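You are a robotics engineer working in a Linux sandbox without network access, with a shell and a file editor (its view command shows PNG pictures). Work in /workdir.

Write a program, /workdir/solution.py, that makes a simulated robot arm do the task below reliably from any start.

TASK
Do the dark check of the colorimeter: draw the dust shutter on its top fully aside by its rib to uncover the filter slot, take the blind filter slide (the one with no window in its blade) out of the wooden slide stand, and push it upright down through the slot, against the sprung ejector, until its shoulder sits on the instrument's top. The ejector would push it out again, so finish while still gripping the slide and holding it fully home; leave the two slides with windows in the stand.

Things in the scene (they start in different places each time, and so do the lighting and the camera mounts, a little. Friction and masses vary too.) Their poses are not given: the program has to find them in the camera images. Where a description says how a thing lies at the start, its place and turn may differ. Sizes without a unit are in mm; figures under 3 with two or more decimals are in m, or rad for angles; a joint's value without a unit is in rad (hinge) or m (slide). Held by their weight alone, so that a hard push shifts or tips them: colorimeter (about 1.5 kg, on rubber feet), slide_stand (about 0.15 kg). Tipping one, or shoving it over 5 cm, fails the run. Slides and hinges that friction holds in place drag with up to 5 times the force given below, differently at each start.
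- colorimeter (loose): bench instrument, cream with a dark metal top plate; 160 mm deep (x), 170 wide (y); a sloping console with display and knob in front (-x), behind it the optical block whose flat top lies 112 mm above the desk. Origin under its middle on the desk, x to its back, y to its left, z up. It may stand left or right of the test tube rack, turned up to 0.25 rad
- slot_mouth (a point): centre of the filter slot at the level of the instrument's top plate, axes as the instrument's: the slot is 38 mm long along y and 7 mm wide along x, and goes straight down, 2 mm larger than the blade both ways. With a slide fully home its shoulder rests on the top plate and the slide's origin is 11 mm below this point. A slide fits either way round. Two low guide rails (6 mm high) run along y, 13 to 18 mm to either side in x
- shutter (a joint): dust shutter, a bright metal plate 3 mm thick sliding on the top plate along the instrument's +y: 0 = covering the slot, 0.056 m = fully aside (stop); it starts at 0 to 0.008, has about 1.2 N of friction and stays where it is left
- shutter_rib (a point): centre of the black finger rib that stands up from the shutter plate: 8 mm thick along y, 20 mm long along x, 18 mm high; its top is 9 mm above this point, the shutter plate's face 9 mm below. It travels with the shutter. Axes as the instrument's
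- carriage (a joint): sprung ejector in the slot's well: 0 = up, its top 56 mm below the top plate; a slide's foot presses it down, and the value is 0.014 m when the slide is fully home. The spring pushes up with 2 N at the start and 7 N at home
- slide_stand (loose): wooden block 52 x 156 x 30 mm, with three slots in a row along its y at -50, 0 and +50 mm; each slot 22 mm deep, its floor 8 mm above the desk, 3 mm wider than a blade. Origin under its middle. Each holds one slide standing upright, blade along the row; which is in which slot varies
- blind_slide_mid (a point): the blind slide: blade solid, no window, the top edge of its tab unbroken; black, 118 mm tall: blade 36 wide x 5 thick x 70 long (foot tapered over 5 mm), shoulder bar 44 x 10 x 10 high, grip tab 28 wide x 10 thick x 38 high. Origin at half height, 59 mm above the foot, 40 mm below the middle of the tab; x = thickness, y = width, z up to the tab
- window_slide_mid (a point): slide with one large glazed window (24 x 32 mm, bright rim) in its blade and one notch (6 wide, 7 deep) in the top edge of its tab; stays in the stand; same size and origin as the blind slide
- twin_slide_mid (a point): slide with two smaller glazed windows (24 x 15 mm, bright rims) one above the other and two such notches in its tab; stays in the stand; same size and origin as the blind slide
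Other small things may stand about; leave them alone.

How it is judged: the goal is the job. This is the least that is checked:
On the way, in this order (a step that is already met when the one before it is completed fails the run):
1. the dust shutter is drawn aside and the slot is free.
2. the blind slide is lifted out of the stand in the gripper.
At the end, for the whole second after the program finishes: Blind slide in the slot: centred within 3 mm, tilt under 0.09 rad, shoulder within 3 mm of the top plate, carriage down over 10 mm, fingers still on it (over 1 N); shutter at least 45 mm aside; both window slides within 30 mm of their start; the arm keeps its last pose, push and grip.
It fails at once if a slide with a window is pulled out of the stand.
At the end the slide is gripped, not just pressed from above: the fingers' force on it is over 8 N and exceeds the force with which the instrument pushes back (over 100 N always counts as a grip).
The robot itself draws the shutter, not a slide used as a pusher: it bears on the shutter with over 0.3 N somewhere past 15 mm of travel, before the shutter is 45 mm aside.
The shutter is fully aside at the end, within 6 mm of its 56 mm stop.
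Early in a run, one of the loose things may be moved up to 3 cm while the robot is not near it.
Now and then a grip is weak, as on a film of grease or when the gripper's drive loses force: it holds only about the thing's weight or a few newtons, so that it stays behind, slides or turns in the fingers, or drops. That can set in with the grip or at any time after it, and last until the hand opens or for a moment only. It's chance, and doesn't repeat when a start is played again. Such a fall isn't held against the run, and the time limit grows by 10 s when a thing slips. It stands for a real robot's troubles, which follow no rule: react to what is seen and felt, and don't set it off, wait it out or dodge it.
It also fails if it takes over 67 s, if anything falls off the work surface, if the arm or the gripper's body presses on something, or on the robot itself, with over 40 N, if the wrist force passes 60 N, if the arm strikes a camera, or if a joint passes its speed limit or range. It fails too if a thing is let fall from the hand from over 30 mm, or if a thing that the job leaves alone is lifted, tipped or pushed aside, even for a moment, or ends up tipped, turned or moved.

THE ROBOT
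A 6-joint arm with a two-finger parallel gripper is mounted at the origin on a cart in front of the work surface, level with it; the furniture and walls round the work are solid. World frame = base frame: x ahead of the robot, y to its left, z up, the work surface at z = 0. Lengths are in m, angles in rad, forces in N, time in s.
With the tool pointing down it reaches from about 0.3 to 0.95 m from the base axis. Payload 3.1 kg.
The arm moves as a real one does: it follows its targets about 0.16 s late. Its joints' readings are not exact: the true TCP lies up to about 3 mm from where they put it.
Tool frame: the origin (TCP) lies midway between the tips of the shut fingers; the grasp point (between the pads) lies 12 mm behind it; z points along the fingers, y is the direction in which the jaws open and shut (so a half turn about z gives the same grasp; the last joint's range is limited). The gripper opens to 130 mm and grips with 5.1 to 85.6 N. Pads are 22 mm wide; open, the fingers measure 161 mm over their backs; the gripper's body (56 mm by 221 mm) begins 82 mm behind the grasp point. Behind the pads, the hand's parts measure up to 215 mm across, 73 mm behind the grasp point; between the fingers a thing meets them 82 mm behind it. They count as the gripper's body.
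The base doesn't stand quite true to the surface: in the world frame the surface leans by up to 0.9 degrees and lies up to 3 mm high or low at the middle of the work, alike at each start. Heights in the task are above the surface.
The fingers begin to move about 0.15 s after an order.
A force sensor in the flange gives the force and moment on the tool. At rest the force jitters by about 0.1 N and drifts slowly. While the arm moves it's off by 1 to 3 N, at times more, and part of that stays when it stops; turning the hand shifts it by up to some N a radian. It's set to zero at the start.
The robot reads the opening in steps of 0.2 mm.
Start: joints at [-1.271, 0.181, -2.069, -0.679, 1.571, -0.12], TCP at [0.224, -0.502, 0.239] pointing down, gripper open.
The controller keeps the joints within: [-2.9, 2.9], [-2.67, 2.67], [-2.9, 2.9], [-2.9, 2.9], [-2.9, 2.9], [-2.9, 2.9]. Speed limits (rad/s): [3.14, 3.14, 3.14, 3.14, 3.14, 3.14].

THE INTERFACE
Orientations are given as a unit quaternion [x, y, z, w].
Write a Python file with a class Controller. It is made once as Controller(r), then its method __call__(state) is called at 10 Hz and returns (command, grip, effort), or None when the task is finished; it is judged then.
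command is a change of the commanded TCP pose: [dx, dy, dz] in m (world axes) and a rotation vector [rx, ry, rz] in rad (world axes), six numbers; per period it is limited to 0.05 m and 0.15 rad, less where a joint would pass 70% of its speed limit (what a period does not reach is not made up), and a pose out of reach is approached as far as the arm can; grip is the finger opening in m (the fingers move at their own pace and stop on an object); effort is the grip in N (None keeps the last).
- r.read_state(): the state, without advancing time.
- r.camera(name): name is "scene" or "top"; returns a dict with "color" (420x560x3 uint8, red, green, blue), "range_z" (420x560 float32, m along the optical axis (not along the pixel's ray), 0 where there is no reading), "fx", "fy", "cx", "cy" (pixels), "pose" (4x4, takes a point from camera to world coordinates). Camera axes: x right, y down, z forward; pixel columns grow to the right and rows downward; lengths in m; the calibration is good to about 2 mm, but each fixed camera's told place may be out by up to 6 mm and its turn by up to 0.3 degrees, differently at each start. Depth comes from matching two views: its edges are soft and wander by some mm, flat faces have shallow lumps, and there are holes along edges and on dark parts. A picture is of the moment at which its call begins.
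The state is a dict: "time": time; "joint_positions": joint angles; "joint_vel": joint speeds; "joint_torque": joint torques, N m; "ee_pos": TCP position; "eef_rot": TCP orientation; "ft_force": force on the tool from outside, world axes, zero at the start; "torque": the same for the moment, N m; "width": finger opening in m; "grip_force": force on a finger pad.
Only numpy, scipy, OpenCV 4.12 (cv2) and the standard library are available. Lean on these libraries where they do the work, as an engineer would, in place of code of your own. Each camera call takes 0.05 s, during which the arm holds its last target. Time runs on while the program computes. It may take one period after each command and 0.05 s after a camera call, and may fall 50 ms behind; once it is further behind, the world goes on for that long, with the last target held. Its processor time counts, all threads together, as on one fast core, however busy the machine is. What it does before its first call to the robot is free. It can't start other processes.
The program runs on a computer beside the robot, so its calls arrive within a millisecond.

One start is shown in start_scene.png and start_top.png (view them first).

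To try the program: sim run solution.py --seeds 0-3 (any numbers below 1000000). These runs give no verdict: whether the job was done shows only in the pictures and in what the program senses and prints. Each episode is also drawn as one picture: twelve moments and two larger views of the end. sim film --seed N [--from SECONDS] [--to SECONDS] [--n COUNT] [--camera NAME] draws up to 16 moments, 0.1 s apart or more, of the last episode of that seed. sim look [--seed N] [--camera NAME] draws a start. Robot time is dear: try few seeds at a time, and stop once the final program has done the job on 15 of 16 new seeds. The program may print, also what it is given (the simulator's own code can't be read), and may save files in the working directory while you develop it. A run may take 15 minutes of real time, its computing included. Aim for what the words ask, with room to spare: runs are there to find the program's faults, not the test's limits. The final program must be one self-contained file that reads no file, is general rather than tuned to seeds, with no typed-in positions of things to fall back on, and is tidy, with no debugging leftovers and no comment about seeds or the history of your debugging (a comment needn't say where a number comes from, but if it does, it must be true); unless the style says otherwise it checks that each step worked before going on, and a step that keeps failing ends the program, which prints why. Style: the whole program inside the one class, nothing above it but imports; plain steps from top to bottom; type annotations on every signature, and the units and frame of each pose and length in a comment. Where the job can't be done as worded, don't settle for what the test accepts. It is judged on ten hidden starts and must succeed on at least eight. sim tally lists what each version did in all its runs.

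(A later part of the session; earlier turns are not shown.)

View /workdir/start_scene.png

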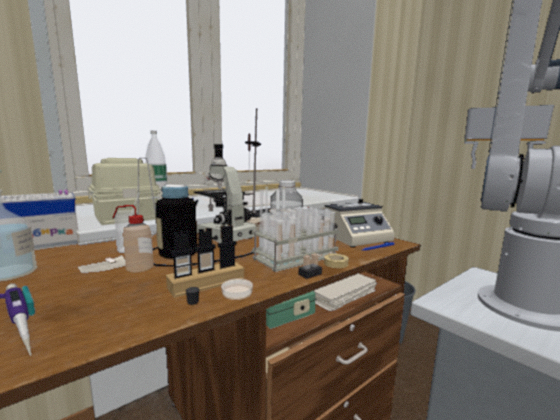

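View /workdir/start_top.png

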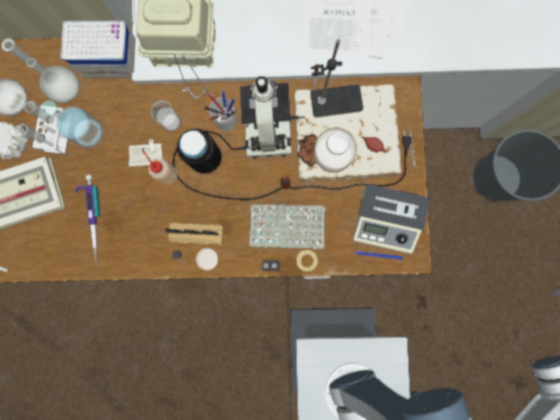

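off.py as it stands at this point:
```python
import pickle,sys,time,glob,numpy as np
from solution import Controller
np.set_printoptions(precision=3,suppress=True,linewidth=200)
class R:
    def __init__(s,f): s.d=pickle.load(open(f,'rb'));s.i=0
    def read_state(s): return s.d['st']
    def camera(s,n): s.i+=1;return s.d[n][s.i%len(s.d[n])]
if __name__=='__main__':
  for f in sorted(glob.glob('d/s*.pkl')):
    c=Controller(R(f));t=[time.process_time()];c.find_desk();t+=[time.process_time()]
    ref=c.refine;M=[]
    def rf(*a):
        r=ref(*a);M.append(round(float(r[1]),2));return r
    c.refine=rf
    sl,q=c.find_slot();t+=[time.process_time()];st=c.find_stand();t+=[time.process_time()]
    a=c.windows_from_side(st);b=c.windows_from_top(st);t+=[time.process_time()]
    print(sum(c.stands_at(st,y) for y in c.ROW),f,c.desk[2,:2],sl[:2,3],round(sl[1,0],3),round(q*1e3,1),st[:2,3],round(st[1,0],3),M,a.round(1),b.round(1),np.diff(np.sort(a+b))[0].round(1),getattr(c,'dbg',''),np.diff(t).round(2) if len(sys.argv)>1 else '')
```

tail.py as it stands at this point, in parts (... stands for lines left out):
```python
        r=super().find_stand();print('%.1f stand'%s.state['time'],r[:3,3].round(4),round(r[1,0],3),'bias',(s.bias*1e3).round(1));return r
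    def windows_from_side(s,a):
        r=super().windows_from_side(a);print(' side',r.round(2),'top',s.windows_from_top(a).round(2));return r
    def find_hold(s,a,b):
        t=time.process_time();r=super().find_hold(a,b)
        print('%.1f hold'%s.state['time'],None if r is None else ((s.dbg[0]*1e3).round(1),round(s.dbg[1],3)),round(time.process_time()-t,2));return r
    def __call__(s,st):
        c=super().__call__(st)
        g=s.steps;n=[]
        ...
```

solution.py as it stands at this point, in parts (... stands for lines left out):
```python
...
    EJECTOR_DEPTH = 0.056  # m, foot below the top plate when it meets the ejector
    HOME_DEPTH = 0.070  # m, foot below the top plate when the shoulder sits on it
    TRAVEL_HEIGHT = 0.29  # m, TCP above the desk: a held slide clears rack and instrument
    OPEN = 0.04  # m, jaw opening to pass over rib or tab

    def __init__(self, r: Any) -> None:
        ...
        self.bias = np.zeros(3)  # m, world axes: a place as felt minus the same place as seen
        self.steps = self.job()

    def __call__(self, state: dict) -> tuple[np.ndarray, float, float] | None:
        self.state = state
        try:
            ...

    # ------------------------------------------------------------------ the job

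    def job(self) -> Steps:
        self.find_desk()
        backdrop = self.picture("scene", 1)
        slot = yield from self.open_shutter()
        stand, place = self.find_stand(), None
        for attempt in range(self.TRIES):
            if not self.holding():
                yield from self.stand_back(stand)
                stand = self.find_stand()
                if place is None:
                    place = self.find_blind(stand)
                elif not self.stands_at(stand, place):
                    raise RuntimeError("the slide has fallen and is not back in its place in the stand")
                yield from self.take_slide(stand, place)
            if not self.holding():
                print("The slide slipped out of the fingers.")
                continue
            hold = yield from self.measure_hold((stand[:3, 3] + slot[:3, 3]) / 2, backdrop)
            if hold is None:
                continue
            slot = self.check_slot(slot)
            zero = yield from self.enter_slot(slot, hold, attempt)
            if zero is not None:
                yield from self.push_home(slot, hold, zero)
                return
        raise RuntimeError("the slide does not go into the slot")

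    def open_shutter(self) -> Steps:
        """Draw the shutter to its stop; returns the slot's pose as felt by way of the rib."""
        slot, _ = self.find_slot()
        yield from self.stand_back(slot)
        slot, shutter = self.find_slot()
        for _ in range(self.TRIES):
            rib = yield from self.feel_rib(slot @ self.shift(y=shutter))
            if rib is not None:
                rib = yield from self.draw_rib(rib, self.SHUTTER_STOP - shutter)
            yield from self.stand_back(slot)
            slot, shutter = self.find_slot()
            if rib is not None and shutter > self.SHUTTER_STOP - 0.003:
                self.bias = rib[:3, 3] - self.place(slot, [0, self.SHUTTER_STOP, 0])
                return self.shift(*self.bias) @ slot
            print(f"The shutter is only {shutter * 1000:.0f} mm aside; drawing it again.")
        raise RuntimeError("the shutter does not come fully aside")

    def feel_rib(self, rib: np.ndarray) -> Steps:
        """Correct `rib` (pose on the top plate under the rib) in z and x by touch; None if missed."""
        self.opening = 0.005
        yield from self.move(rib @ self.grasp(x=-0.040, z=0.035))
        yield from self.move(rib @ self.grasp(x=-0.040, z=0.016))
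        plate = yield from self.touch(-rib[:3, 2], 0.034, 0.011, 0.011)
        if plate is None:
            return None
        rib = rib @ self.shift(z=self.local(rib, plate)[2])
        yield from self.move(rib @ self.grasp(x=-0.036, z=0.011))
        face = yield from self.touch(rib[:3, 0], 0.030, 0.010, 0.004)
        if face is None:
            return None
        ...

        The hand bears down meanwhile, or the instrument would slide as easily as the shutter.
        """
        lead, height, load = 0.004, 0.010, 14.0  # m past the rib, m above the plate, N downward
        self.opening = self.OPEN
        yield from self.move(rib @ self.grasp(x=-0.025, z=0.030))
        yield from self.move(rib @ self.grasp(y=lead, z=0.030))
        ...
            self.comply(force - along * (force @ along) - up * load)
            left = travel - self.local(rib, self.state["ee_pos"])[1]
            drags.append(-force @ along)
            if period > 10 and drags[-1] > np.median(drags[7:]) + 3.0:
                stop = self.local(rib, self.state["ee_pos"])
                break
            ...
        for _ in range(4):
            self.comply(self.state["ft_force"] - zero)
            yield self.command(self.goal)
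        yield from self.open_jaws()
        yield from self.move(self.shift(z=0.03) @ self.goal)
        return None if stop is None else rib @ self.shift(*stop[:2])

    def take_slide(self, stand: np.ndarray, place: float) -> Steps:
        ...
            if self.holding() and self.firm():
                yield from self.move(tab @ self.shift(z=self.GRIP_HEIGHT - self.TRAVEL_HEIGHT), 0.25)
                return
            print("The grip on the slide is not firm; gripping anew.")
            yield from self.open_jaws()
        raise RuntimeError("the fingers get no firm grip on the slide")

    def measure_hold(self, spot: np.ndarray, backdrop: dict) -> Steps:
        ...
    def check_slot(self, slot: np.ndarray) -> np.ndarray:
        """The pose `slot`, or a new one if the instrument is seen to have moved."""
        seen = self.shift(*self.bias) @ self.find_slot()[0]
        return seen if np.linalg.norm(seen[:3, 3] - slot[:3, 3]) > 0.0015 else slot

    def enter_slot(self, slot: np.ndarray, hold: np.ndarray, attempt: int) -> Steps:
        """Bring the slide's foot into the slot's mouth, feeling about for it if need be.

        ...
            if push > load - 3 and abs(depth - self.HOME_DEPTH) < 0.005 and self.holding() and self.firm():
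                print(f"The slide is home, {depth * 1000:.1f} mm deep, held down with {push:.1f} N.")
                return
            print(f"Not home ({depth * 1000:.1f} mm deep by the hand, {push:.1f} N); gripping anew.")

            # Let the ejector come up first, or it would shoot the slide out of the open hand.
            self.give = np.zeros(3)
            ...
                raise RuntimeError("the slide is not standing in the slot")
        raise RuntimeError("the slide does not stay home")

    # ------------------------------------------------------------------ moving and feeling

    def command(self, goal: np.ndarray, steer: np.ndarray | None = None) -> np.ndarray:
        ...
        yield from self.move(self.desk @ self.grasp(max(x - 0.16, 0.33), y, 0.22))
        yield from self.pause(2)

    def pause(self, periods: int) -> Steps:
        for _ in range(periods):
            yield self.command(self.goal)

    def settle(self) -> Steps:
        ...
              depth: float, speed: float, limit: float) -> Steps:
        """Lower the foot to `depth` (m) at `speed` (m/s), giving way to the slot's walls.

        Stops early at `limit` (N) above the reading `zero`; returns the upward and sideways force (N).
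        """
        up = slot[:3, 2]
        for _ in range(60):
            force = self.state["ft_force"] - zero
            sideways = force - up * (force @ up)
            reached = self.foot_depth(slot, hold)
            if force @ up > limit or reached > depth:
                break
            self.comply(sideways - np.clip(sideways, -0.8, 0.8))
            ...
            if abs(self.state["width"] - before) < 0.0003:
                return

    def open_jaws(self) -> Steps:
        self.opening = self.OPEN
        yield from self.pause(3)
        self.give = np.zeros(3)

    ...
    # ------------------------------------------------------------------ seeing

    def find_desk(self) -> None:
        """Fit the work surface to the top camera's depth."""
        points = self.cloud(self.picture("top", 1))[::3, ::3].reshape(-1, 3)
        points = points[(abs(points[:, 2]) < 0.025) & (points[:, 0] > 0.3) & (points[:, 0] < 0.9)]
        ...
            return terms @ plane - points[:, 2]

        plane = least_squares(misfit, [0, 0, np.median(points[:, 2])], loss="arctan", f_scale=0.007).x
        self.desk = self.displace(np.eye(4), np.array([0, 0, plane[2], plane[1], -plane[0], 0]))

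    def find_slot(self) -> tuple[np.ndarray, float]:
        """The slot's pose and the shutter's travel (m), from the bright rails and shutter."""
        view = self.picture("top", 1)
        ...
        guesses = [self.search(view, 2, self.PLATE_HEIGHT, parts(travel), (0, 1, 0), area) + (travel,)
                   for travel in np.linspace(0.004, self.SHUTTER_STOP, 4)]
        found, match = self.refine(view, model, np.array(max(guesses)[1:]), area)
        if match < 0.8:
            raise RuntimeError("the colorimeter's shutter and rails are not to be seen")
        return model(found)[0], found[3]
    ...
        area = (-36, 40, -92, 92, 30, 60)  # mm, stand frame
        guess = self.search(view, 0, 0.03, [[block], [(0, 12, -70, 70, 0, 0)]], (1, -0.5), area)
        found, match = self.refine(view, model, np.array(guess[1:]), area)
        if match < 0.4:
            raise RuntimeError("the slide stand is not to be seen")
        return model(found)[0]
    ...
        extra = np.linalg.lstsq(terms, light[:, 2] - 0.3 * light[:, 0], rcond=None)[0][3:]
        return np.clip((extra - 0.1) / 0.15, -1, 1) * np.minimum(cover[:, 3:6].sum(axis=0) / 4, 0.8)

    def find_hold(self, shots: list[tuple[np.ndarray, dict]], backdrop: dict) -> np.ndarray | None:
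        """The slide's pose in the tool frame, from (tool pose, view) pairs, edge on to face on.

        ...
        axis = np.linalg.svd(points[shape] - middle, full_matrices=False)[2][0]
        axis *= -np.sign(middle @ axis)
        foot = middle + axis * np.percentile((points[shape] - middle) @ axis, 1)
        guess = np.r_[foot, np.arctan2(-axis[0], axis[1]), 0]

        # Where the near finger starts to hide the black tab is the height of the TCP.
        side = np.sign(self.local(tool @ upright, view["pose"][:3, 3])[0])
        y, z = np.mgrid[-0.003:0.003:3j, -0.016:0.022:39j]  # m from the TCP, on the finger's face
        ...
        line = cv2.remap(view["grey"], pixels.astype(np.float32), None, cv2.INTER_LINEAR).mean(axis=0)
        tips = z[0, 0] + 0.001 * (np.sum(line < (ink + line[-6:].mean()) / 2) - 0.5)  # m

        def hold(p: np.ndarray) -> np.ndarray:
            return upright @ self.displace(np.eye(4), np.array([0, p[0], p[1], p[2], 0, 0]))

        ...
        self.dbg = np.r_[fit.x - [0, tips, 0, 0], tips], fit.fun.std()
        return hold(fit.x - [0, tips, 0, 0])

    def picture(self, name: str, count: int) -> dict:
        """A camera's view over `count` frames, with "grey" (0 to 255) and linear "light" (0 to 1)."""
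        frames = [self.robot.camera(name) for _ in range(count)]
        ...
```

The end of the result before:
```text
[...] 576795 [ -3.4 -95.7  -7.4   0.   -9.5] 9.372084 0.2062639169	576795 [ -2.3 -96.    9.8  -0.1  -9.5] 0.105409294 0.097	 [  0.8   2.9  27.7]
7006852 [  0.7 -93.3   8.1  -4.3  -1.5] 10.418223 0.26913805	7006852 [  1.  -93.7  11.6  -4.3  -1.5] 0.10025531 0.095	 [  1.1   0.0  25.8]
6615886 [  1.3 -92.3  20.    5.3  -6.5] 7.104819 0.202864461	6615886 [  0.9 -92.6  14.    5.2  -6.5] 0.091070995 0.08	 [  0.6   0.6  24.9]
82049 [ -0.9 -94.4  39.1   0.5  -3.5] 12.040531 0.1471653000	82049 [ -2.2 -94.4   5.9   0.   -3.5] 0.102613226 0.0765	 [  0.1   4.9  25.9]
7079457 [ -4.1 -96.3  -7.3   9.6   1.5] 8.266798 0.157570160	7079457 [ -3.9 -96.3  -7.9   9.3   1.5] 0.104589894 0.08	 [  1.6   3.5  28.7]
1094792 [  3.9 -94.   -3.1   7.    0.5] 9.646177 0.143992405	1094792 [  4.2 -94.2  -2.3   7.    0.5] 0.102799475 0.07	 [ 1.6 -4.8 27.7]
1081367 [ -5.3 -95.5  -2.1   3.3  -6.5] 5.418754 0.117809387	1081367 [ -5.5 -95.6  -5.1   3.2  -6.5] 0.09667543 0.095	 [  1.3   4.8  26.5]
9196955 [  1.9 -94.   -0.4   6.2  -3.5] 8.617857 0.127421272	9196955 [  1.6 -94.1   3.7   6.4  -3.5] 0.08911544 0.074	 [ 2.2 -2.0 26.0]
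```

```bash
cd /workdir; python3 - <<'E'
import sys,glob;sys.path.insert(0,'/workdir')
from off import *
class R2:
    def read_state(s): return s.st
    def camera(s,n): return s.v
for f in glob.glob('d/r_*.pkl'):
    log,pics,T=pickle.load(open(f,'rb'));r=R2();r.st=log[0][1];c=Controller(r);P=[(p[1]['time'],p[2]) for p in pics if p[0]=='top']
    r.v=P[0][1];c.find_desk();s0=c.find_stand();o=[]
    for t,v in (P[2],P[4],P[-1]):
        r.v=v
        try:o.append((round(t),((c.find_stand()-s0)[:2,3]*1e3).round().tolist()))
        except RuntimeError:o.append(None)
    print(f,o)
E
```

```text
d/r_6082428.pkl [(2, [-0.0, -0.0]), (17, [0.0, -0.0]), None]
d/r_4423170.pkl [(2, [0.0, 0.0]), (18, [0.0, 0.0]), (31, [0.0, 1.0])]
d/r_7874633.pkl [(5, [-0.0, 0.0]), (20, [-0.0, 0.0]), (31, [-160.0, -37.0])]
d/r_2674582.pkl [(2, [0.0, 0.0]), (16, [-0.0, 0.0]), (19, [-0.0, -0.0])]
d/r_7006852.pkl [(2, [0.0, -0.0]), (17, [0.0, -0.0]), (29, [-1.0, 1.0])]
d/r_9689803.pkl [(5, [0.0, 0.0]), (20, [-0.0, 0.0]), (23, [0.0, 0.0])]
d/r_82049.pkl [(5, [0.0, -0.0]), (19, [-0.0, -0.0]), (30, [0.0, -1.0])]
d/r_576795.pkl [(4, [-0.0, 0.0]), (21, [-0.0, 0.0]), (32, [-1.0, -0.0])]
d/r_6615886.pkl [(4, [0.0, -0.0]), (17, [0.0, -0.0]), (29, [-1.0, 0.0])]
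d/r_1762474.pkl [(2, [-0.0, 0.0]), (17, [0.0, -0.0]), (30, [1.0, -1.0])]
d/r_7010459.pkl [(2, [-0.0, -0.0]), (17, [0.0, -0.0]), (29, [-0.0, 0.0])]
d/r_9216876.pkl [(4, [0.0, -0.0]), (20, [-0.0, 0.0]), (32, [0.0, -0.0])]
d/r_3848149.pkl [(5, [0.0, -0.0]), (21, [0.0, 0.0]), (33, [-1.0, -0.0])]
d/r_6988890.pkl [(5, [0.0, -0.0]), (20, [0.0, -0.0]), None]
d/r_9196955.pkl [(2, [-0.0, -0.0]), (18, [-0.0, -0.0]), (30, [1.0, 0.0])]
d/r_4967496.pkl [(2, [-0.0, 0.0]), (18, [-0.0, 0.0]), (30, [-1.0, 0.0])]
d/r_2924985.pkl [(4, [-0.0, -0.0]), (19, [0.0, 0.0]), (30, [-1.0, -1.0])]
d/r_1081367.pkl [(4, [0.0, -0.0]), (21, [0.0, 0.0]), (33, [-1.0, -0.0])]
d/r_1094792.pkl [(2, [-0.0, -0.0]), (17, [-0.0, -0.0]), (29, [-0.0, 0.0])]
d/r_2220213.pkl [(5, [-0.0, 0.0]), (19, [0.0, -0.0]), (31, [0.0, -1.0])]
d/r_7079457.pkl [(4, [-0.0, 0.0]), (21, [-0.0, -0.0]), (36, [-1.0, 0.0])]
d/r_4372045.pkl [(4, [0.0, -0.0]), (19, [0.0, -0.0]), (31, [-1.0, -0.0])]
d/r_2307170.pkl [(2, [-0.0, -0.0]), (17, [0.0, 0.0]), (29, [0.0, 0.0])]
d/r_8313231.pkl [(2, [-0.0, -0.0]), (17, [-0.0, -0.0]), (29, [-2.0, -1.0])]
```

```bash
cd /workdir; python3 - <<'E'
s=open('solution.py').read()
def rep(a,b):
    global s
    assert s.count(a)==1,(s.count(a),a)
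    s=s.replace(a,b)
def between(a,b,new):
    global s
    i=s.index(a);j=s.index(b,i);s=s[:i]+new+s[j:]
rep("if match < 0.4:","if match < 0.6:")
rep("if match < 0.8:","if match < 0.7:")
rep("OPEN = 0.04 ","OPEN = 0.05 ")
between("    def job(","    def feel_rib",'''    def job(self) -> Steps:
        """The whole job, from top to bottom."""
        self.find_desk()
        backdrop = self.picture("scene", 1)
        slot = yield from self.open_shutter()

        yield from self.stand_back(self.find_stand())
        stand = self.find_stand()
        place = self.find_blind(stand)
        yield from self.take_slide(stand, place)

        for _ in range(self.TRIES):
            if not self.holding():
                print("The slide has slipped out of the fingers; looking for it in the stand.")
                yield from self.stand_back(stand)
                if not self.stands_at(stand, place):
                    raise RuntimeError("the slide has fallen, and not back into its place in the stand")
                yield from self.take_slide(stand, place)
                continue
            hold = yield from self.measure_hold((stand[:3, 3] + slot[:3, 3]) / 2, backdrop)
            if hold is None:
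                continue
            slot = self.check_slot(slot)
            zero = yield from self.enter_slot(slot, hold)
            if zero is not None and (yield from self.push_home(slot, hold, zero)):
                return
            yield from self.move(self.shift(z=0.08) @ self.goal)
        raise RuntimeError("the slide keeps slipping or missing the slot")

    def open_shutter(self) -> Steps:
        """Draw the shutter to its stop; returns the slot's pose as felt by way of the rib."""
        yield from self.stand_back(self.find_slot()[0])
        slot, shutter = self.find_slot()
        for _ in range(self.TRIES):
            before = slot
            rib = yield from self.feel_rib(self.shift(*self.bias) @ slot @ self.shift(y=shutter))
            if rib is not None:
                rib = yield from self.draw_rib(rib, self.SHUTTER_STOP - shutter)
            yield from self.move(self.shift(z=0.03) @ self.goal)
            yield from self.stand_back(slot)
            slot, shutter = self.find_slot()
            moved = np.linalg.norm(slot[:3, 3] - before[:3, 3])
            if rib is not None and shutter > self.SHUTTER_STOP - 0.003 and moved < 0.01:
                self.bias = rib[:3, 3] - self.place(slot, [0, self.SHUTTER_STOP, 0])
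                return self.shift(*self.bias) @ slot
            print(f"Shutter {shutter * 1000:.0f} mm aside, instrument moved {moved * 1000:.0f} mm, "
                  f"stop {'not felt' if rib is None else 'felt'}; drawing it again.")
        raise RuntimeError("the shutter does not come fully aside")

''')
rep('''        yield from self.open_jaws()
        yield from self.move(self.shift(z=0.03) @ self.goal)
''','''        yield from self.open_jaws(self.OPEN)
''')
rep("0.034, 0.011, 0.011)","0.030, 0.011, 0.011)")
rep('''        if plate is None:
            return None
''','''        if plate is None:
            return None
''')
rep("self.grasp(x=-0.036, z=0.011)","self.grasp(x=-0.038, z=0.011)")
rep("self.touch(rib[:3, 0], 0.030, 0.010, 0.004)","self.touch(rib[:3, 0], 0.036, 0.010, 0.004)")
s=s.replace("x=-0.040","x=-0.041")
rep('''        lead, height, load = 0.004, 0.010, 14.0  # m past the rib, m above the plate, N downward
''','''        lead = min(0.008, travel - 0.010)  # m past the rib: the closing jaws draw it that far
        height, load = 0.010, 14.0  # m above the top plate, N downward
''')
rep("drags[-1] > np.median(drags[7:]) + 3.0:","drags[-1] > min(np.median(drags[7:]) + 3.0, 9.0):")
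rep('''gripping anew.")
            yield from self.open_jaws()
''','''gripping anew.")
            yield from self.open_jaws(self.OPEN)
''')
rep('''    def open_jaws(self) -> Steps:
        self.opening = self.OPEN
''','''    def open_jaws(self, opening: float) -> Steps:
        """Open the jaws to `opening` (m)."""
        self.opening = opening
''')
rep("slot[:3, 3]) > 0.0015 else","slot[:3, 3]) > 0.0025 else")
between("    def enter_slot","    # ------------------------------------------------------------------ moving",'''    def enter_slot(self, slot: np.ndarray, hold: np.ndarray) -> Steps:
        """Bring the slide's foot into the slot's mouth, feeling about for it if need be.

        `hold` is the slide's pose in the tool frame. Returns the force reading without contact
        (N, world axes), or None if the foot did not go in.
        """
        blocked = 7.0  # N
        unhold = np.linalg.inv(hold)
        yield from self.move(slot @ self.shift(z=0.04) @ unhold)
        for x, y in [(0, 0), (0, 0.003), (0, -0.003), (0.002, 0), (-0.002, 0)]:  # m, slot frame
            above = slot @ self.shift(x, y, 0.011) @ unhold
            yield from self.move(above)
            zero = yield from self.settle()
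            push, sideways = yield from self.press(slot, hold, zero, 0.010, 0.012, blocked)
            if push < min(2.0 + 0.5 * sideways, blocked):  # no more than rubbing on the slot's walls
                return zero
            print(f"The slide's foot met {push:.1f} N at the slot's mouth.")
            self.give = np.zeros(3)
            yield from self.move(above)
            if push < blocked:  # it gave way in the fingers, so `hold` is no longer true
                break
        return None

    def push_home(self, slot: np.ndarray, hold: np.ndarray, zero: np.ndarray) -> Steps:
        """Push the slide down onto its shoulder and hold it there, gripping anew if it slips.

        Returns True when it is home, False if it is back in the hand outside the slot.
        """
        seated, load = 11.0, 13.0  # N: well over the ejector's 7 N, well under the grip
        up = slot[:3, 2]
        yield from self.press(slot, hold, zero, self.EJECTOR_DEPTH - 0.004, 0.035, seated)
        for _ in range(self.TRIES):
            push, _ = yield from self.press(slot, hold, zero, self.HOME_DEPTH + 0.006, 0.008, seated)
            if push > seated:
                for _ in range(8):
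                    self.comply(self.state["ft_force"] - zero - load * up)
                    yield self.command(self.goal)
                push = (self.state["ft_force"] - zero) @ up
            depth = self.foot_depth(slot, hold)
            if push > seated and abs(depth - self.HOME_DEPTH) < 0.006 and self.holding() and self.firm():
                print(f"The slide is home, {depth * 1000:.1f} mm deep, held down with {push:.1f} N.")
                return True
            print(f"Not home ({depth * 1000:.1f} mm deep by the hand, {push:.1f} N); gripping anew.")

            # Fingers that have slid down to the thin blade mean that the foot stayed on the plate.
            if 0.003 < self.state["width"] < 0.008:
                yield from self.regrip(slot)
                if self.holding():
                    return False

            # Let the ejector come up first, or it would shoot the slide out of the open hand.
            self.give = np.zeros(3)
            yield from self.move(self.shift(*up * (self.HOME_DEPTH - self.EJECTOR_DEPTH)) @ self.goal, 0.04)
            yield from self.pause(2)
            hold, zero = yield from self.regrip(slot @ self.shift(z=-self.EJECTOR_DEPTH))
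            if not self.holding():
                raise RuntimeError("the slide has fallen, and is not standing in the slot")
        raise RuntimeError("the slide does not stay home")

    def regrip(self, foot: np.ndarray) -> Steps:
        """Grip the slide standing at the pose `foot`, opening so little that it cannot topple.

        Returns its pose in the tool frame and the force reading without contact (N, world axes).
        """
        grasp = self.grasp(z=self.GRIP_HEIGHT, turn=np.pi / 2)
        yield from self.open_jaws(0.018)
        yield from self.move(foot @ grasp, 0.08)
        zero = yield from self.settle()
        yield from self.close_jaws(self.SLIDE_GRIP)
        return np.linalg.inv(grasp), zero

''')
rep("if force @ up > limit or reached > depth:","if force @ up > limit or reached > depth or not self.holding():")
rep('''        Stops early at `limit` (N) above the reading `zero`; returns the upward and sideways force (N).
''','''        Stops early at `limit` (N) above the reading `zero`, or when the tab leaves the fingers.
        Returns the upward and the sideways force (N).
''')
rep('''plane[1], -plane[0], 0]))
''','''plane[1], -plane[0], 0]))
        self.bias[2] = -np.median(points[:, 2])  # the real surface lies about level with the base
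''')
rep('''"""Fit the work surface to the top camera's depth."""''','''"""Fit the work surface to the top camera's depth, and note that camera's error in height."""''')
# split the in-hand fit
between("        guess = np.r_[foot,","        # Where the near finger",'''        seen = np.r_[foot, np.arctan2(-axis[0], axis[1])]

''')
between("        def hold(p","    def picture(",'''        for guess in (seen, np.array([0, tips - self.GRIP_HEIGHT, 0])):
            hold = self.fit_hold(shots, backdrop, guess, ink, tips)
            if hold is not None:
                return hold
        print("The slide in the hand does not look as it should.")
        return None

    def fit_hold(self, shots: list[tuple[np.ndarray, dict]], backdrop: dict, guess: np.ndarray,
                 ink: float, tips: float) -> np.ndarray | None:
        """Fit the slide's outline, of grey level `ink`, below fingertips seen `tips` (m) too high.

        `guess` is the foot's y and z (m from the TCP, slide's axes) and the slide's turn about x
        (rad). Returns the slide's pose in the tool frame, or None if the fit is poor.
        """
        upright = np.linalg.inv(self.grasp(turn=np.pi / 2))

        def hold(p: np.ndarray) -> np.ndarray:
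            return upright @ self.displace(np.eye(4), np.array([0, p[0], p[1], p[2], 0, 0]))

        crops = []
        for tool, view in shots:
            u, v, w, h = self.bounds(view, tool @ hold(guess), (-18, 18, -34, 34, -12, 90))
            top = max(v, round(self.project(view, tool[:3, 3] + [0, 0, tips - 0.006])[1]))
            if v + h - top < 5:
                return None
            crop = np.s_[top:v + h, u:u + w]
            contrast = backdrop["grey"][crop] - ink
            black = (backdrop["grey"] - view["grey"])[crop] / np.maximum(contrast, 25)
            crops.append((tool, view, (u, top, w, v + h - top), black, contrast > 25))

        def misfit(p: np.ndarray) -> np.ndarray:
            errors = []
            for tool, view, window, black, telling in crops:
                pose = self.shift(*view["pose"][:3, 0] * p[3]) @ tool @ hold(p)  # p[3]: camera error, m
                cover = self.render(view, pose, [[self.BLADE] + self.HEAD], window)[..., 1]
                errors.append((cover - black)[telling])
            return np.concatenate(errors)

        fit = self.solve(misfit, np.r_[guess, 0], np.array([0.0005, 0.0005, 0.008, 0.0005]), 0.3)
        return hold(fit.x - [0, tips, 0, 0]) if fit.fun.std() < 0.25 else None

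''')
rep('''    def pause(self, periods: int) -> Steps:
''','''    def pause(self, periods: int) -> Steps:
        """Keep the goal for some periods."""
''')
open('solution.py','w').write(s)
t=open('tail.py').read()
i=t.index("    def find_hold");j=t.index("    def __call__")
t=t[:i]+'''    def find_hold(s,a,b):
        r=super().find_hold(a,b)
        print('%.1f hold'%s.state['time'],None if r is None else (s.change(np.eye(4),s.grasp(turn=np.pi/2)@r)*1e3).round(1)[1:4]);return r
'''+t[j:]
open('tail.py','w').write(t)
E
cat solution.py
```

```text
import itertools
from collections import deque
from collections.abc import Callable, Generator
from typing import Any

import cv2
import numpy as np
from scipy.optimize import least_squares
from scipy.spatial.transform import Rotation


class Controller:
    """Dark check of the colorimeter: draw the shutter, fetch the blind slide, push it home.

    The cameras place things to about a centimetre; touching the instrument removes that error.
    Lengths are in m, angles in rad, forces in N, unless a comment says mm. A pose is a 4x4
    matrix from a thing's frame to the world frame, unless a comment names another. Frames:
      desk:  z up from the work surface, x and y nearly as the world's
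      slot:  origin at the slot's mouth, axes as the instrument's
      stand: origin under the stand's middle, y along the row of slides
      slide: origin in the middle of the foot, x = thickness, y = width, z up to the tab
      tool:  origin at the TCP, z along the fingers, y the way the jaws move
    """

    Steps = Generator[np.ndarray, None, Any]  # yields one motion command per period
    Box = tuple[float, ...]  # x from, x to, y from, y to, z from, z to; mm in a thing's frame

    PERIOD = 0.1  # s
    TRIES = 4

    PLATE_HEIGHT = 0.112  # m, top plate above the desk
    SHUTTER_STOP = 0.056  # m, along the slot frame's y
    RIB_REACH = 0.0208  # m, TCP to rib centre along x when the fingers' side touches the rib
    RAILS = [(13, 18, -23, 92, 0, 6), (-18, -13, -23, 92, 0, 6)]  # mm, slot frame
    ROW = (-0.05, 0.0, 0.05)  # m, the slides' places along the stand frame's y
    STAND_FLOOR = 0.008  # m, a slide's foot above the desk
    BLADE = (-2.5, 2.5, -18, 18, 0, 70)  # mm, slide frame
    HEAD = [(-5, 5, -22, 22, 70, 80), (-5, 5, -14, 14, 80, 118)]  # mm, slide frame: shoulder, tab
    WINDOW = (-2.5, 2.5, -10, 10, 32, 62)  # mm, slide frame: the part where windows show
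    SLIDE_GRIP = 70.0  # N
    GRIP_HEIGHT = 0.096  # m, TCP above the foot of a held slide
    EJECTOR_DEPTH = 0.056  # m, foot below the top plate when it meets the ejector
    HOME_DEPTH = 0.070  # m, foot below the top plate when the shoulder sits on it
    TRAVEL_HEIGHT = 0.29  # m, TCP above the desk: a held slide clears rack and instrument
    OPEN = 0.05  # m, jaw opening to pass over rib or tab

    def __init__(self, r: Any) -> None:
        self.robot = r
        self.state = r.read_state()
        self.opening = self.OPEN  # m
        self.effort = 40.0  # N
        self.goal = self.tool()  # pose the tool should have
        self.recent = deque([self.goal] * 3, maxlen=3)  # the last goals, oldest first
        self.sent = self.goal  # pose the arm has been told
        self.trim = np.zeros(6)  # m and rad, world axes: added to the goal against the arm's sag
        self.give = np.zeros(3)  # m, world axes: added to the goal to shape contact forces
        self.desk = np.eye(4)  # pose of the desk as the top camera has it
        self.bias = np.zeros(3)  # m, world axes: a place as felt minus the same place as seen
        self.steps = self.job()

    def __call__(self, state: dict) -> tuple[np.ndarray, float, float] | None:
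        self.state = state
        try:
            return next(self.steps), self.opening, self.effort
        except StopIteration:
            return None
        except RuntimeError as why:
            print(f"Giving up at {state['time']:.1f} s: {why}")
            return None

    # ------------------------------------------------------------------ the job

    def job(self) -> Steps:
        """The whole job, from top to bottom."""
        self.find_desk()
        backdrop = self.picture("scene", 1)
        slot = yield from self.open_shutter()

        yield from self.stand_back(self.find_stand())
        stand = self.find_stand()
        place = self.find_blind(stand)
        yield from self.take_slide(stand, place)

        for _ in range(self.TRIES):
            if not self.holding():
                print("The slide has slipped out of the fingers; looking for it in the stand.")
                yield from self.stand_back(stand)
                if not self.stands_at(stand, place):
                    raise RuntimeError("the slide has fallen, and not back into its place in the stand")
                yield from self.take_slide(stand, place)
                continue
            hold = yield from self.measure_hold((stand[:3, 3] + slot[:3, 3]) / 2, backdrop)
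            if hold is None:
                continue
            slot = self.check_slot(slot)
            zero = yield from self.enter_slot(slot, hold)
            if zero is not None and (yield from self.push_home(slot, hold, zero)):
                return
            yield from self.move(self.shift(z=0.08) @ self.goal)
        raise RuntimeError("the slide keeps slipping or missing the slot")

    def open_shutter(self) -> Steps:
        """Draw the shutter to its stop; returns the slot's pose as felt by way of the rib."""
        yield from self.stand_back(self.find_slot()[0])
        slot, shutter = self.find_slot()
        for _ in range(self.TRIES):
            before = slot
            rib = yield from self.feel_rib(self.shift(*self.bias) @ slot @ self.shift(y=shutter))
            if rib is not None:
                rib = yield from self.draw_rib(rib, self.SHUTTER_STOP - shutter)
            yield from self.move(self.shift(z=0.03) @ self.goal)
            yield from self.stand_back(slot)
            slot, shutter = self.find_slot()
            moved = np.linalg.norm(slot[:3, 3] - before[:3, 3])
            if rib is not None and shutter > self.SHUTTER_STOP - 0.003 and moved < 0.01:
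                self.bias = rib[:3, 3] - self.place(slot, [0, self.SHUTTER_STOP, 0])
                return self.shift(*self.bias) @ slot
            print(f"Shutter {shutter * 1000:.0f} mm aside, instrument moved {moved * 1000:.0f} mm, "
                  f"stop {'not felt' if rib is None else 'felt'}; drawing it again.")
        raise RuntimeError("the shutter does not come fully aside")

    def feel_rib(self, rib: np.ndarray) -> Steps:
        """Correct `rib` (pose on the top plate under the rib) in z and x by touch; None if missed."""
        self.opening = 0.005
        yield from self.move(rib @ self.grasp(x=-0.041, z=0.035))
        yield from self.move(rib @ self.grasp(x=-0.041, z=0.016))
        plate = yield from self.touch(-rib[:3, 2], 0.030, 0.011, 0.011)
        if plate is None:
            return None
        rib = rib @ self.shift(z=self.local(rib, plate)[2])
        yield from self.move(rib @ self.grasp(x=-0.038, z=0.011))
        face = yield from self.touch(rib[:3, 0], 0.036, 0.010, 0.004)
        if face is None:
            return None
        return rib @ self.shift(x=self.local(rib, face)[0] + self.RIB_REACH)

    def draw_rib(self, rib: np.ndarray, travel: float) -> Steps:
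        """Pinch the rib and draw it about `travel` (m) to the stop; returns its pose there.

        The hand bears down meanwhile, or the instrument would slide as easily as the shutter.
        """
        lead = min(0.008, travel - 0.010)  # m past the rib: the closing jaws draw it that far
        height, load = 0.010, 14.0  # m above the top plate, N downward
        self.opening = self.OPEN
        yield from self.move(rib @ self.grasp(x=-0.025, z=0.030))
        yield from self.move(rib @ self.grasp(y=lead, z=0.030))
        yield from self.move(rib @ self.grasp(y=lead, z=height))
        zero = yield from self.settle()
        yield from self.close_jaws(40.0)
        along, up = rib[:3, 1], rib[:3, 2]
        drags, stop = [], None
        for period in itertools.count():
            force = self.state["ft_force"] - zero
            self.comply(force - along * (force @ along) - up * load)
            left = travel - self.local(rib, self.state["ee_pos"])[1]
            drags.append(-force @ along)
            if period > 10 and drags[-1] > min(np.median(drags[7:]) + 3.0, 9.0):
                stop = self.local(rib, self.state["ee_pos"])
                break
            if left < -0.015 or period > 80 or self.state["width"] < 0.005:
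                break
            speed = 0.0 if period < 5 else 0.025 if left > 0.016 else 0.008  # m/s
            yield self.command(self.shift(*along * speed * self.PERIOD) @ self.goal)
        for _ in range(4):
            self.comply(self.state["ft_force"] - zero)
            yield self.command(self.goal)
        yield from self.open_jaws(self.OPEN)
        return None if stop is None else rib @ self.shift(*stop[:2])

    def take_slide(self, stand: np.ndarray, place: float) -> Steps:
        """Lift the slide at `place` (m along the stand's y) out of the stand seen at pose `stand`."""
        foot = self.shift(*self.bias) @ stand @ self.shift(y=place, z=self.STAND_FLOOR)
        tab = foot @ self.grasp(z=self.GRIP_HEIGHT, turn=np.pi / 2)
        self.opening = self.OPEN
        yield from self.move(tab @ self.shift(z=-0.06))
        for _ in range(self.TRIES):
            yield from self.move(tab, 0.1)
            yield from self.settle()
            yield from self.close_jaws(self.SLIDE_GRIP)
            yield from self.move(tab @ self.shift(z=-0.014), 0.05)  # the foot is still in its slot
            if self.holding() and self.firm():
                yield from self.move(tab @ self.shift(z=self.GRIP_HEIGHT - self.TRAVEL_HEIGHT), 0.25)
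                return
            print("The grip on the slide is not firm; gripping anew.")
            yield from self.open_jaws(self.OPEN)
        raise RuntimeError("the fingers get no firm grip on the slide")

    def measure_hold(self, spot: np.ndarray, backdrop: dict) -> Steps:
        """Turn the slide before the scene camera over `spot` (m, world frame).

        Returns the slide's pose in the tool frame, or None if it is no longer in the hand.
        """
        x, y, _ = self.local(self.desk, spot)
        to_camera = backdrop["pose"][:2, 3] - (x, y)
        edge_on = np.arctan2(to_camera[1], to_camera[0])
        # A slight lean makes the slide's edges cross the pixel columns, which sharpens the fit.
        lean = 0.12 * np.array([0, 0, 0, np.cos(edge_on), np.sin(edge_on), 0])
        shots = []
        for turn in edge_on - np.linspace(0, 1.2, 5):
            yield from self.move(self.displace(self.desk @ self.grasp(x, y, self.TRAVEL_HEIGHT, turn), lean))
            yield from self.pause(0 if shots else 3)
            shots.append((self.tool(), self.picture("scene", 1)))
        return self.find_hold(shots, backdrop) if self.holding() else None

    def check_slot(self, slot: np.ndarray) -> np.ndarray:
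        """The pose `slot`, or a new one if the instrument is seen to have moved."""
        seen = self.shift(*self.bias) @ self.find_slot()[0]
        return seen if np.linalg.norm(seen[:3, 3] - slot[:3, 3]) > 0.0025 else slot

    def enter_slot(self, slot: np.ndarray, hold: np.ndarray) -> Steps:
        """Bring the slide's foot into the slot's mouth, feeling about for it if need be.

        `hold` is the slide's pose in the tool frame. Returns the force reading without contact
        (N, world axes), or None if the foot did not go in.
        """
        blocked = 7.0  # N
        unhold = np.linalg.inv(hold)
        yield from self.move(slot @ self.shift(z=0.04) @ unhold)
        for x, y in [(0, 0), (0, 0.003), (0, -0.003), (0.002, 0), (-0.002, 0)]:  # m, slot frame
            above = slot @ self.shift(x, y, 0.011) @ unhold
            yield from self.move(above)
            zero = yield from self.settle()
            push, sideways = yield from self.press(slot, hold, zero, 0.010, 0.012, blocked)
            if push < min(2.0 + 0.5 * sideways, blocked):  # no more than rubbing on the slot's walls
                return zero
            print(f"The slide's foot met {push:.1f} N at the slot's mouth.")
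            self.give = np.zeros(3)
            yield from self.move(above)
            if push < blocked:  # it gave way in the fingers, so `hold` is no longer true
                break
        return None

    def push_home(self, slot: np.ndarray, hold: np.ndarray, zero: np.ndarray) -> Steps:
        """Push the slide down onto its shoulder and hold it there, gripping anew if it slips.

        Returns True when it is home, False if it is back in the hand outside the slot.
        """
        seated, load = 11.0, 13.0  # N: well over the ejector's 7 N, well under the grip
        up = slot[:3, 2]
        yield from self.press(slot, hold, zero, self.EJECTOR_DEPTH - 0.004, 0.035, seated)
        for _ in range(self.TRIES):
            push, _ = yield from self.press(slot, hold, zero, self.HOME_DEPTH + 0.006, 0.008, seated)
            if push > seated:
                for _ in range(8):
                    self.comply(self.state["ft_force"] - zero - load * up)
                    yield self.command(self.goal)
                push = (self.state["ft_force"] - zero) @ up
            depth = self.foot_depth(slot, hold)
            if push > seated and abs(depth - self.HOME_DEPTH) < 0.006 and self.holding() and self.firm():
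                print(f"The slide is home, {depth * 1000:.1f} mm deep, held down with {push:.1f} N.")
                return True
            print(f"Not home ({depth * 1000:.1f} mm deep by the hand, {push:.1f} N); gripping anew.")

            # Fingers that have slid down to the thin blade mean that the foot stayed on the plate.
            if 0.003 < self.state["width"] < 0.008:
                yield from self.regrip(slot)
                if self.holding():
                    return False

            # Let the ejector come up first, or it would shoot the slide out of the open hand.
            self.give = np.zeros(3)
            yield from self.move(self.shift(*up * (self.HOME_DEPTH - self.EJECTOR_DEPTH)) @ self.goal, 0.04)
            yield from self.pause(2)
            hold, zero = yield from self.regrip(slot @ self.shift(z=-self.EJECTOR_DEPTH))
            if not self.holding():
                raise RuntimeError("the slide has fallen, and is not standing in the slot")
        raise RuntimeError("the slide does not stay home")

    def regrip(self, foot: np.ndarray) -> Steps:
        """Grip the slide standing at the pose `foot`, opening so little that it cannot topple.

        Returns its pose in the tool frame and the force reading without contact (N, world axes).
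        """
        grasp = self.grasp(z=self.GRIP_HEIGHT, turn=np.pi / 2)
        yield from self.open_jaws(0.018)
        yield from self.move(foot @ grasp, 0.08)
        zero = yield from self.settle()
        yield from self.close_jaws(self.SLIDE_GRIP)
        return np.linalg.inv(grasp), zero

    # ------------------------------------------------------------------ moving and feeling

    def command(self, goal: np.ndarray, steer: np.ndarray | None = None) -> np.ndarray:
        """The command that sends the tool to the pose `goal`.

        `steer` (3x3, world axes) picks the directions in which the arm's sag is trimmed out.
< truncated lines 287-473 >
...ndows_from_side(self, stand: np.ndarray) -> np.ndarray:
        """Per slide, from the scene camera: +1 = a window, -1 = a black blade, 0 = hidden."""
        view = self.picture("scene", 3)
        grey = view["grey"]
        beyond = view["range_z"] - self.on_plane(view, stand)[1]  # m behind the row of slides
        known = view["range_z"] > 0
        hidden, behind = known & (beyond < -0.04), known & (beyond > 0.04)

        # The two cameras disagree a little: slide the tabs' outline onto the black shapes.
        u, v, w, h = window = self.bounds(view, stand, (-5, 5, -85, 85, 25, 138))
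        play = round(0.018 * view["fx"] / np.linalg.norm(view["pose"][:3, 3] - stand[:3, 3]))  # pixels
        heads = self.render(view, stand, [self.in_stand(self.HEAD, self.ROW)], window)[..., 1]
        upper = self.render(view, stand, [[(0, 0, -85, 85, 78, 138)]], window)[..., 1]
        black = (np.clip((80 - grey) / 30, 0, 1) * ~behind * ~hidden).astype(np.float32)
        fit = cv2.matchTemplate(black[v - play:v + h + play, u - play:u + w + play],
                                heads - 0.5 * upper, cv2.TM_CCORR)
        du, dv = np.array(cv2.minMaxLoc(fit)[3]) - play
        crop = np.s_[v + dv:v + dv + h, u + du:u + du + w]
        grey, shown = grey[crop], ~hidden[crop]

        ink = np.percentile(grey[heads > 0.8], 30)
        brighter, share = np.zeros(3), np.zeros(3)
        for i, y in enumerate(self.ROW):
            pane = self.render(view, stand, [self.in_stand([self.WINDOW], (y,))], window)[..., 1] > 0.5
            share[i] = shown[pane].mean()
            if share[i] > 0:
                brighter[i] = np.percentile(grey[pane & shown], 30) - ink
        clearest = max(brighter[share > 0.5].max(initial=0), 25)  # grey levels
        return np.clip(3 * brighter / clearest - 1.2, -1, 1) * share

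    def windows_from_top(self, stand: np.ndarray) -> np.ndarray:
        """Per slide, from the top camera: as above, but 0 when it sees the blades edge on."""
        view = self.picture("top", 1)
        window = u, v, w, h = self.bounds(view, stand, (-20, 20, -72, 72, 30, 126))
        panes = [self.in_stand([self.WINDOW], (y,)) for y in self.ROW]
        layers = [[(-26, 26, -78, 78, 30, 30)], self.in_stand([self.BLADE], self.ROW), *panes,
                  self.in_stand(self.HEAD, self.ROW)]
        cover = self.render(view, stand, layers, window).reshape(w * h, -1)
        light = view["light"][v:v + h, u:u + w].reshape(w * h, 3)
        terms = np.c_[cover[:, :2], cover[:, 2:].sum(axis=1), cover[:, 3:6]]
        extra = np.linalg.lstsq(terms, light[:, 2] - 0.3 * light[:, 0], rcond=None)[0][3:]
        return np.clip((extra - 0.1) / 0.15, -1, 1) * np.minimum(cover[:, 3:6].sum(axis=0) / 4, 0.8)

    def find_hold(self, shots: list[tuple[np.ndarray, dict]], backdrop: dict) -> np.ndarray | None:
        """The slide's pose in the tool frame, from (tool pose, view) pairs, edge on to face on.

        The camera's own error drops out: up and down by the fingertip's edge on the black tab,
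        sideways by the edge-on view, since the pads fix the slide's plane.
        """
        upright = np.linalg.inv(self.grasp(turn=np.pi / 2))  # a slide's axes at the TCP, tool frame
        tool, view = shots[-1]
        points = self.on_plane(view, tool @ upright)[0][..., 1:]  # m, y and z from the TCP
        near = (np.linalg.norm(points, axis=2) < 0.135) & (points[..., 1] < 0.02)
        near &= backdrop["grey"] > 60
        dark = 1.3 * np.percentile(view["grey"][near], 4) + 22  # grey level
        _, labels, stats, _ = cv2.connectedComponentsWithStats((near & (view["grey"] < dark)).astype(np.uint8))
        if len(stats) < 2:
            return None
        shape = labels == 1 + np.argmax(stats[1:, cv2.CC_STAT_AREA])
        ink = np.median(view["grey"][shape])

        # A first guess from the long axis of that black shape.
        middle = points[shape].mean(axis=0)
        axis = np.linalg.svd(points[shape] - middle, full_matrices=False)[2][0]
        axis *= -np.sign(middle @ axis)
        foot = middle + axis * np.percentile((points[shape] - middle) @ axis, 1)
        seen = np.r_[foot, np.arctan2(-axis[0], axis[1])]

        # Where the near finger starts to hide the black tab is the height of the TCP.
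        side = np.sign(self.local(tool @ upright, view["pose"][:3, 3])[0])
        y, z = np.mgrid[-0.003:0.003:3j, -0.016:0.022:39j]  # m from the TCP, on the finger's face
        pixels = self.project(view, self.place(tool @ upright, np.dstack([0 * y + 0.01 * side, y, z])))
        line = cv2.remap(view["grey"], pixels.astype(np.float32), None, cv2.INTER_LINEAR).mean(axis=0)
        tips = z[0, 0] + 0.001 * (np.sum(line < (ink + line[-6:].mean()) / 2) - 0.5)  # m

        for guess in (seen, np.array([0, tips - self.GRIP_HEIGHT, 0])):
            hold = self.fit_hold(shots, backdrop, guess, ink, tips)
            if hold is not None:
                return hold
        print("The slide in the hand does not look as it should.")
        return None

    def fit_hold(self, shots: list[tuple[np.ndarray, dict]], backdrop: dict, guess: np.ndarray,
                 ink: float, tips: float) -> np.ndarray | None:
        """Fit the slide's outline, of grey level `ink`, below fingertips seen `tips` (m) too high.

        `guess` is the foot's y and z (m from the TCP, slide's axes) and the slide's turn about x
        (rad). Returns the slide's pose in the tool frame, or None if the fit is poor.
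        """
        upright = np.linalg.inv(self.grasp(turn=np.pi / 2))

        def hold(p: np.ndarray) -> np.ndarray:
            return upright @ self.displace(np.eye(4), np.array([0, p[0], p[1], p[2], 0, 0]))

        crops = []
        for tool, view in shots:
            u, v, w, h = self.bounds(view, tool @ hold(guess), (-18, 18, -34, 34, -12, 90))
            top = max(v, round(self.project(view, tool[:3, 3] + [0, 0, tips - 0.006])[1]))
            if v + h - top < 5:
                return None
            crop = np.s_[top:v + h, u:u + w]
            contrast = backdrop["grey"][crop] - ink
            black = (backdrop["grey"] - view["grey"])[crop] / np.maximum(contrast, 25)
            crops.append((tool, view, (u, top, w, v + h - top), black, contrast > 25))

        def misfit(p: np.ndarray) -> np.ndarray:
            errors = []
            for tool, view, window, black, telling in crops:
                pose = self.shift(*view["pose"][:3, 0] * p[3]) @ tool @ hold(p)  # p[3]: camera error, m
                cover = self.render(view, pose, [[self.BLADE] + self.HEAD], window)[..., 1]
                errors.append((cover - black)[telling])
            return np.concatenate(errors)

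        fit = self.solve(misfit, np.r_[guess, 0], np.array([0.0005, 0.0005, 0.008, 0.0005]), 0.3)
        return hold(fit.x - [0, tips, 0, 0]) if fit.fun.std() < 0.25 else None

    def picture(self, name: str, count: int) -> dict:
        """A camera's view over `count` frames, with "grey" (0 to 255) and linear "light" (0 to 1)."""
        frames = [self.robot.camera(name) for _ in range(count)]
        colour = np.mean([frame["color"] for frame in frames], axis=0, dtype=np.float32)
        return frames[0] | {"grey": cv2.cvtColor(colour, cv2.COLOR_RGB2GRAY),
                            "light": cv2.pow(colour / 255, 2.2)}

    def search(self, view: dict, channel: int, height: float, layers: list[list[Box]],
               shades: tuple[float, ...], area: Box) -> tuple[float, float, float, float]:
        """Find the plan of `layers`, drawn in `shades`, at `height` (m) above the desk.

        Returns the match and x, y (m) and turn (rad) in the desk frame.
        """
        cell = 0.003  # m
        x, y = np.mgrid[0.3:0.75:cell, -0.4:0.8:cell]  # m, desk frame: within the arm's reach
        pixels = self.project(view, self.place(self.desk, np.dstack([x, y, np.full_like(x, height)])))
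        plan = cv2.remap(np.sqrt(view["light"][..., channel]), pixels.astype(np.float32), None,
                         cv2.INTER_LINEAR)
        tx, ty = np.mgrid[-45:46:3, area[2]:area[3]:3].astype(float)  # mm
        middle = (area[2] + area[3]) / 2  # mm
        ty -= middle
        best = (-1.0, 0.0, 0.0, 0.0)
        for turn in np.arange(-0.42, 0.43, 0.07):
            c, s = np.cos(turn), np.sin(turn)
            px, py = c * tx + s * ty, c * ty - s * tx + middle
            pattern = np.zeros(tx.shape, np.float32)
            for boxes, shade in zip(layers, shades):
                for x0, x1, y0, y1, _, _ in boxes:
                    pattern[(px > x0) & (px < x1) & (py > y0) & (py < y1)] = shade
            fit = cv2.matchTemplate(plan, cv2.GaussianBlur(pattern, (0, 0), 0.8), cv2.TM_CCOEFF_NORMED)
            _, match, _, (j, i) = cv2.minMaxLoc(fit)
            best = max(best, (match, x[i, j] + (s * middle - tx[0, 0]) / 1000,
                              y[i, j] - (c * middle + ty[0, 0]) / 1000, turn))
        return best

    def refine(self, view: dict, model: Callable, guess: np.ndarray,
               area: Box) -> tuple[np.ndarray, float]:
        """Adjust `guess` (m, m, rad, m) until the drawn `model` looks like the view over `area`.

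        Returns the result and the share of the picture's variance that it explains.
        """
        window = u, v, w, h = self.bounds(view, model(guess)[0], area)
        inside = self.render(view, model(guess)[0], [[area]], window)[..., 1] > 0.5
        light = view["light"][v:v + h, u:u + w][inside]

        def misfit(p: np.ndarray) -> np.ndarray:
            cover = self.render(view, *model(p), window)[inside]
            return (cover @ np.linalg.lstsq(cover, light, rcond=1e-3)[0] - light).ravel()

        fit = self.solve(misfit, guess, np.array([0.0005, 0.0005, 0.008, 0.0005])[:len(guess)], 0.05)
        return fit.x, 1 - fit.fun.var() / light.var(axis=0).mean()

    def solve(self, misfit: Callable, guess: np.ndarray, steps: np.ndarray, noise: float) -> Any:
        """Robust least squares on drawn pictures, whose slopes need the coarse `steps`."""

        def slope(p: np.ndarray) -> np.ndarray:
            return np.stack([misfit(p + s) - misfit(p - s) for s in np.diag(steps)], axis=1) / (2 * steps)

        return least_squares(misfit, guess, slope, x_scale=4 * steps, loss="soft_l1",
                             f_scale=noise, ftol=1e-4, max_nfev=15)

    def render(self, view: dict, pose: np.ndarray, layers: list[list[Box]],
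               window: tuple[int, ...]) -> np.ndarray:
        """Draw `layers` of a thing at `pose`, later over earlier, in the pixels of `window`.

        Returns each pixel's share of the background and of each layer, blurred as by the lens.
        """
        u, v, w, h = window
        fine = 6
        labels = np.zeros((h * fine, w * fine), np.uint8)
        for label, boxes in enumerate(layers, 1):
            for box in boxes:
                corners = (self.corners(view, pose, box) - (u, v) + 0.5) * fine - 0.5
                hull = cv2.convexHull((corners * 16).round().astype(np.int32))
                cv2.fillConvexPoly(labels, hull, label, shift=4)
        shares = [cv2.resize((labels == label).astype(np.float32), (w, h), interpolation=cv2.INTER_AREA)
                  for label in range(len(layers) + 1)]
        return np.dstack([cv2.GaussianBlur(share, (0, 0), 0.9) for share in shares])

    def bounds(self, view: dict, pose: np.ndarray, box: Box) -> tuple[int, ...]:
        """The pixel window (left, top, width, height) round `box` of a thing at `pose`."""
        return cv2.boundingRect(self.corners(view, pose, box).astype(np.float32))

    def corners(self, view: dict, pose: np.ndarray, box: Box) -> np.ndarray:
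        """The pixels of the corners of `box` of a thing at `pose`."""
        points = np.array(list(itertools.product(box[:2], box[2:4], box[4:]))) / 1000
        return self.project(view, self.place(pose, points))

    def project(self, view: dict, points: np.ndarray) -> np.ndarray:
        """The pixels of `points` (m, world frame)."""
        seen = self.local(view["pose"], points)
        return seen[..., :2] / seen[..., 2:] * (view["fx"], view["fy"]) + (view["cx"], view["cy"])

    def on_plane(self, view: dict, pose: np.ndarray) -> tuple[np.ndarray, np.ndarray]:
        """Where each pixel's ray meets the plane x = 0 of `pose`: point (m, that frame), range (m)."""
        eye = self.local(pose, view["pose"][:3, 3])
        rays = self.local(pose, self.cloud(view | {"range_z": np.ones_like(view["range_z"])})) - eye
        reach = abs(eye[0]) / np.maximum(-np.sign(eye[0]) * rays[..., 0], 1e-3)
        return eye + rays * reach[..., None], reach

    def cloud(self, view: dict) -> np.ndarray:
        """Each pixel's point (m, world frame)."""
        z = view["range_z"]
        v, u = np.indices(z.shape)
        seen = np.dstack([(u - view["cx"]) / view["fx"] * z, (v - view["cy"]) / view["fy"] * z, z])
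        return self.place(view["pose"], seen)

    # ------------------------------------------------------------------ poses

    def tool(self) -> np.ndarray:
        """The tool's pose by the joint readings."""
        pose = self.shift(*self.state["ee_pos"])
        pose[:3, :3] = Rotation.from_quat(self.state["eef_rot"]).as_matrix()
        return pose

    def grasp(self, x: float = 0, y: float = 0, z: float = 0, turn: float = 0) -> np.ndarray:
        """A tool pose in a thing's frame: TCP at x, y, z (m), pointing down, jaws `turn` (rad) off y."""
        return self.shift(x, y, z, turn) @ np.diag([1, -1, -1, 1])

    @staticmethod
    def shift(x: float = 0, y: float = 0, z: float = 0, turn: float = 0) -> np.ndarray:
        """The pose at x, y, z (m), turned by `turn` (rad) about z."""
        c, s = np.cos(turn), np.sin(turn)
        return np.array([[c, -s, 0, x], [s, c, 0, y], [0, 0, 1, z], [0, 0, 0, 1]])

    @staticmethod
    def change(start: np.ndarray, end: np.ndarray) -> np.ndarray:
        """Shift (m) and rotation vector (rad), world axes, from the pose `start` to `end`."""
        turn = Rotation.from_matrix(end[:3, :3] @ start[:3, :3].T).as_rotvec()
        return np.r_[end[:3, 3] - start[:3, 3], turn]

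    @staticmethod
    def displace(pose: np.ndarray, change: np.ndarray) -> np.ndarray:
        """`pose` after a shift (m) and rotation vector (rad), world axes."""
        result = pose.copy()
        result[:3, :3] = Rotation.from_rotvec(change[3:]).as_matrix() @ pose[:3, :3]
        result[:3, 3] += change[:3]
        return result

    @staticmethod
    def place(pose: np.ndarray, points: np.ndarray | list) -> np.ndarray:
        """`points` (m) from the frame of `pose` to the world frame."""
        return np.asarray(points) @ pose[:3, :3].T + pose[:3, 3]

    @staticmethod
    def local(pose: np.ndarray, points: np.ndarray) -> np.ndarray:
        """`points` (m) from the world frame to the frame of `pose`."""
        return (points - pose[:3, 3]) @ pose[:3, :3]
```

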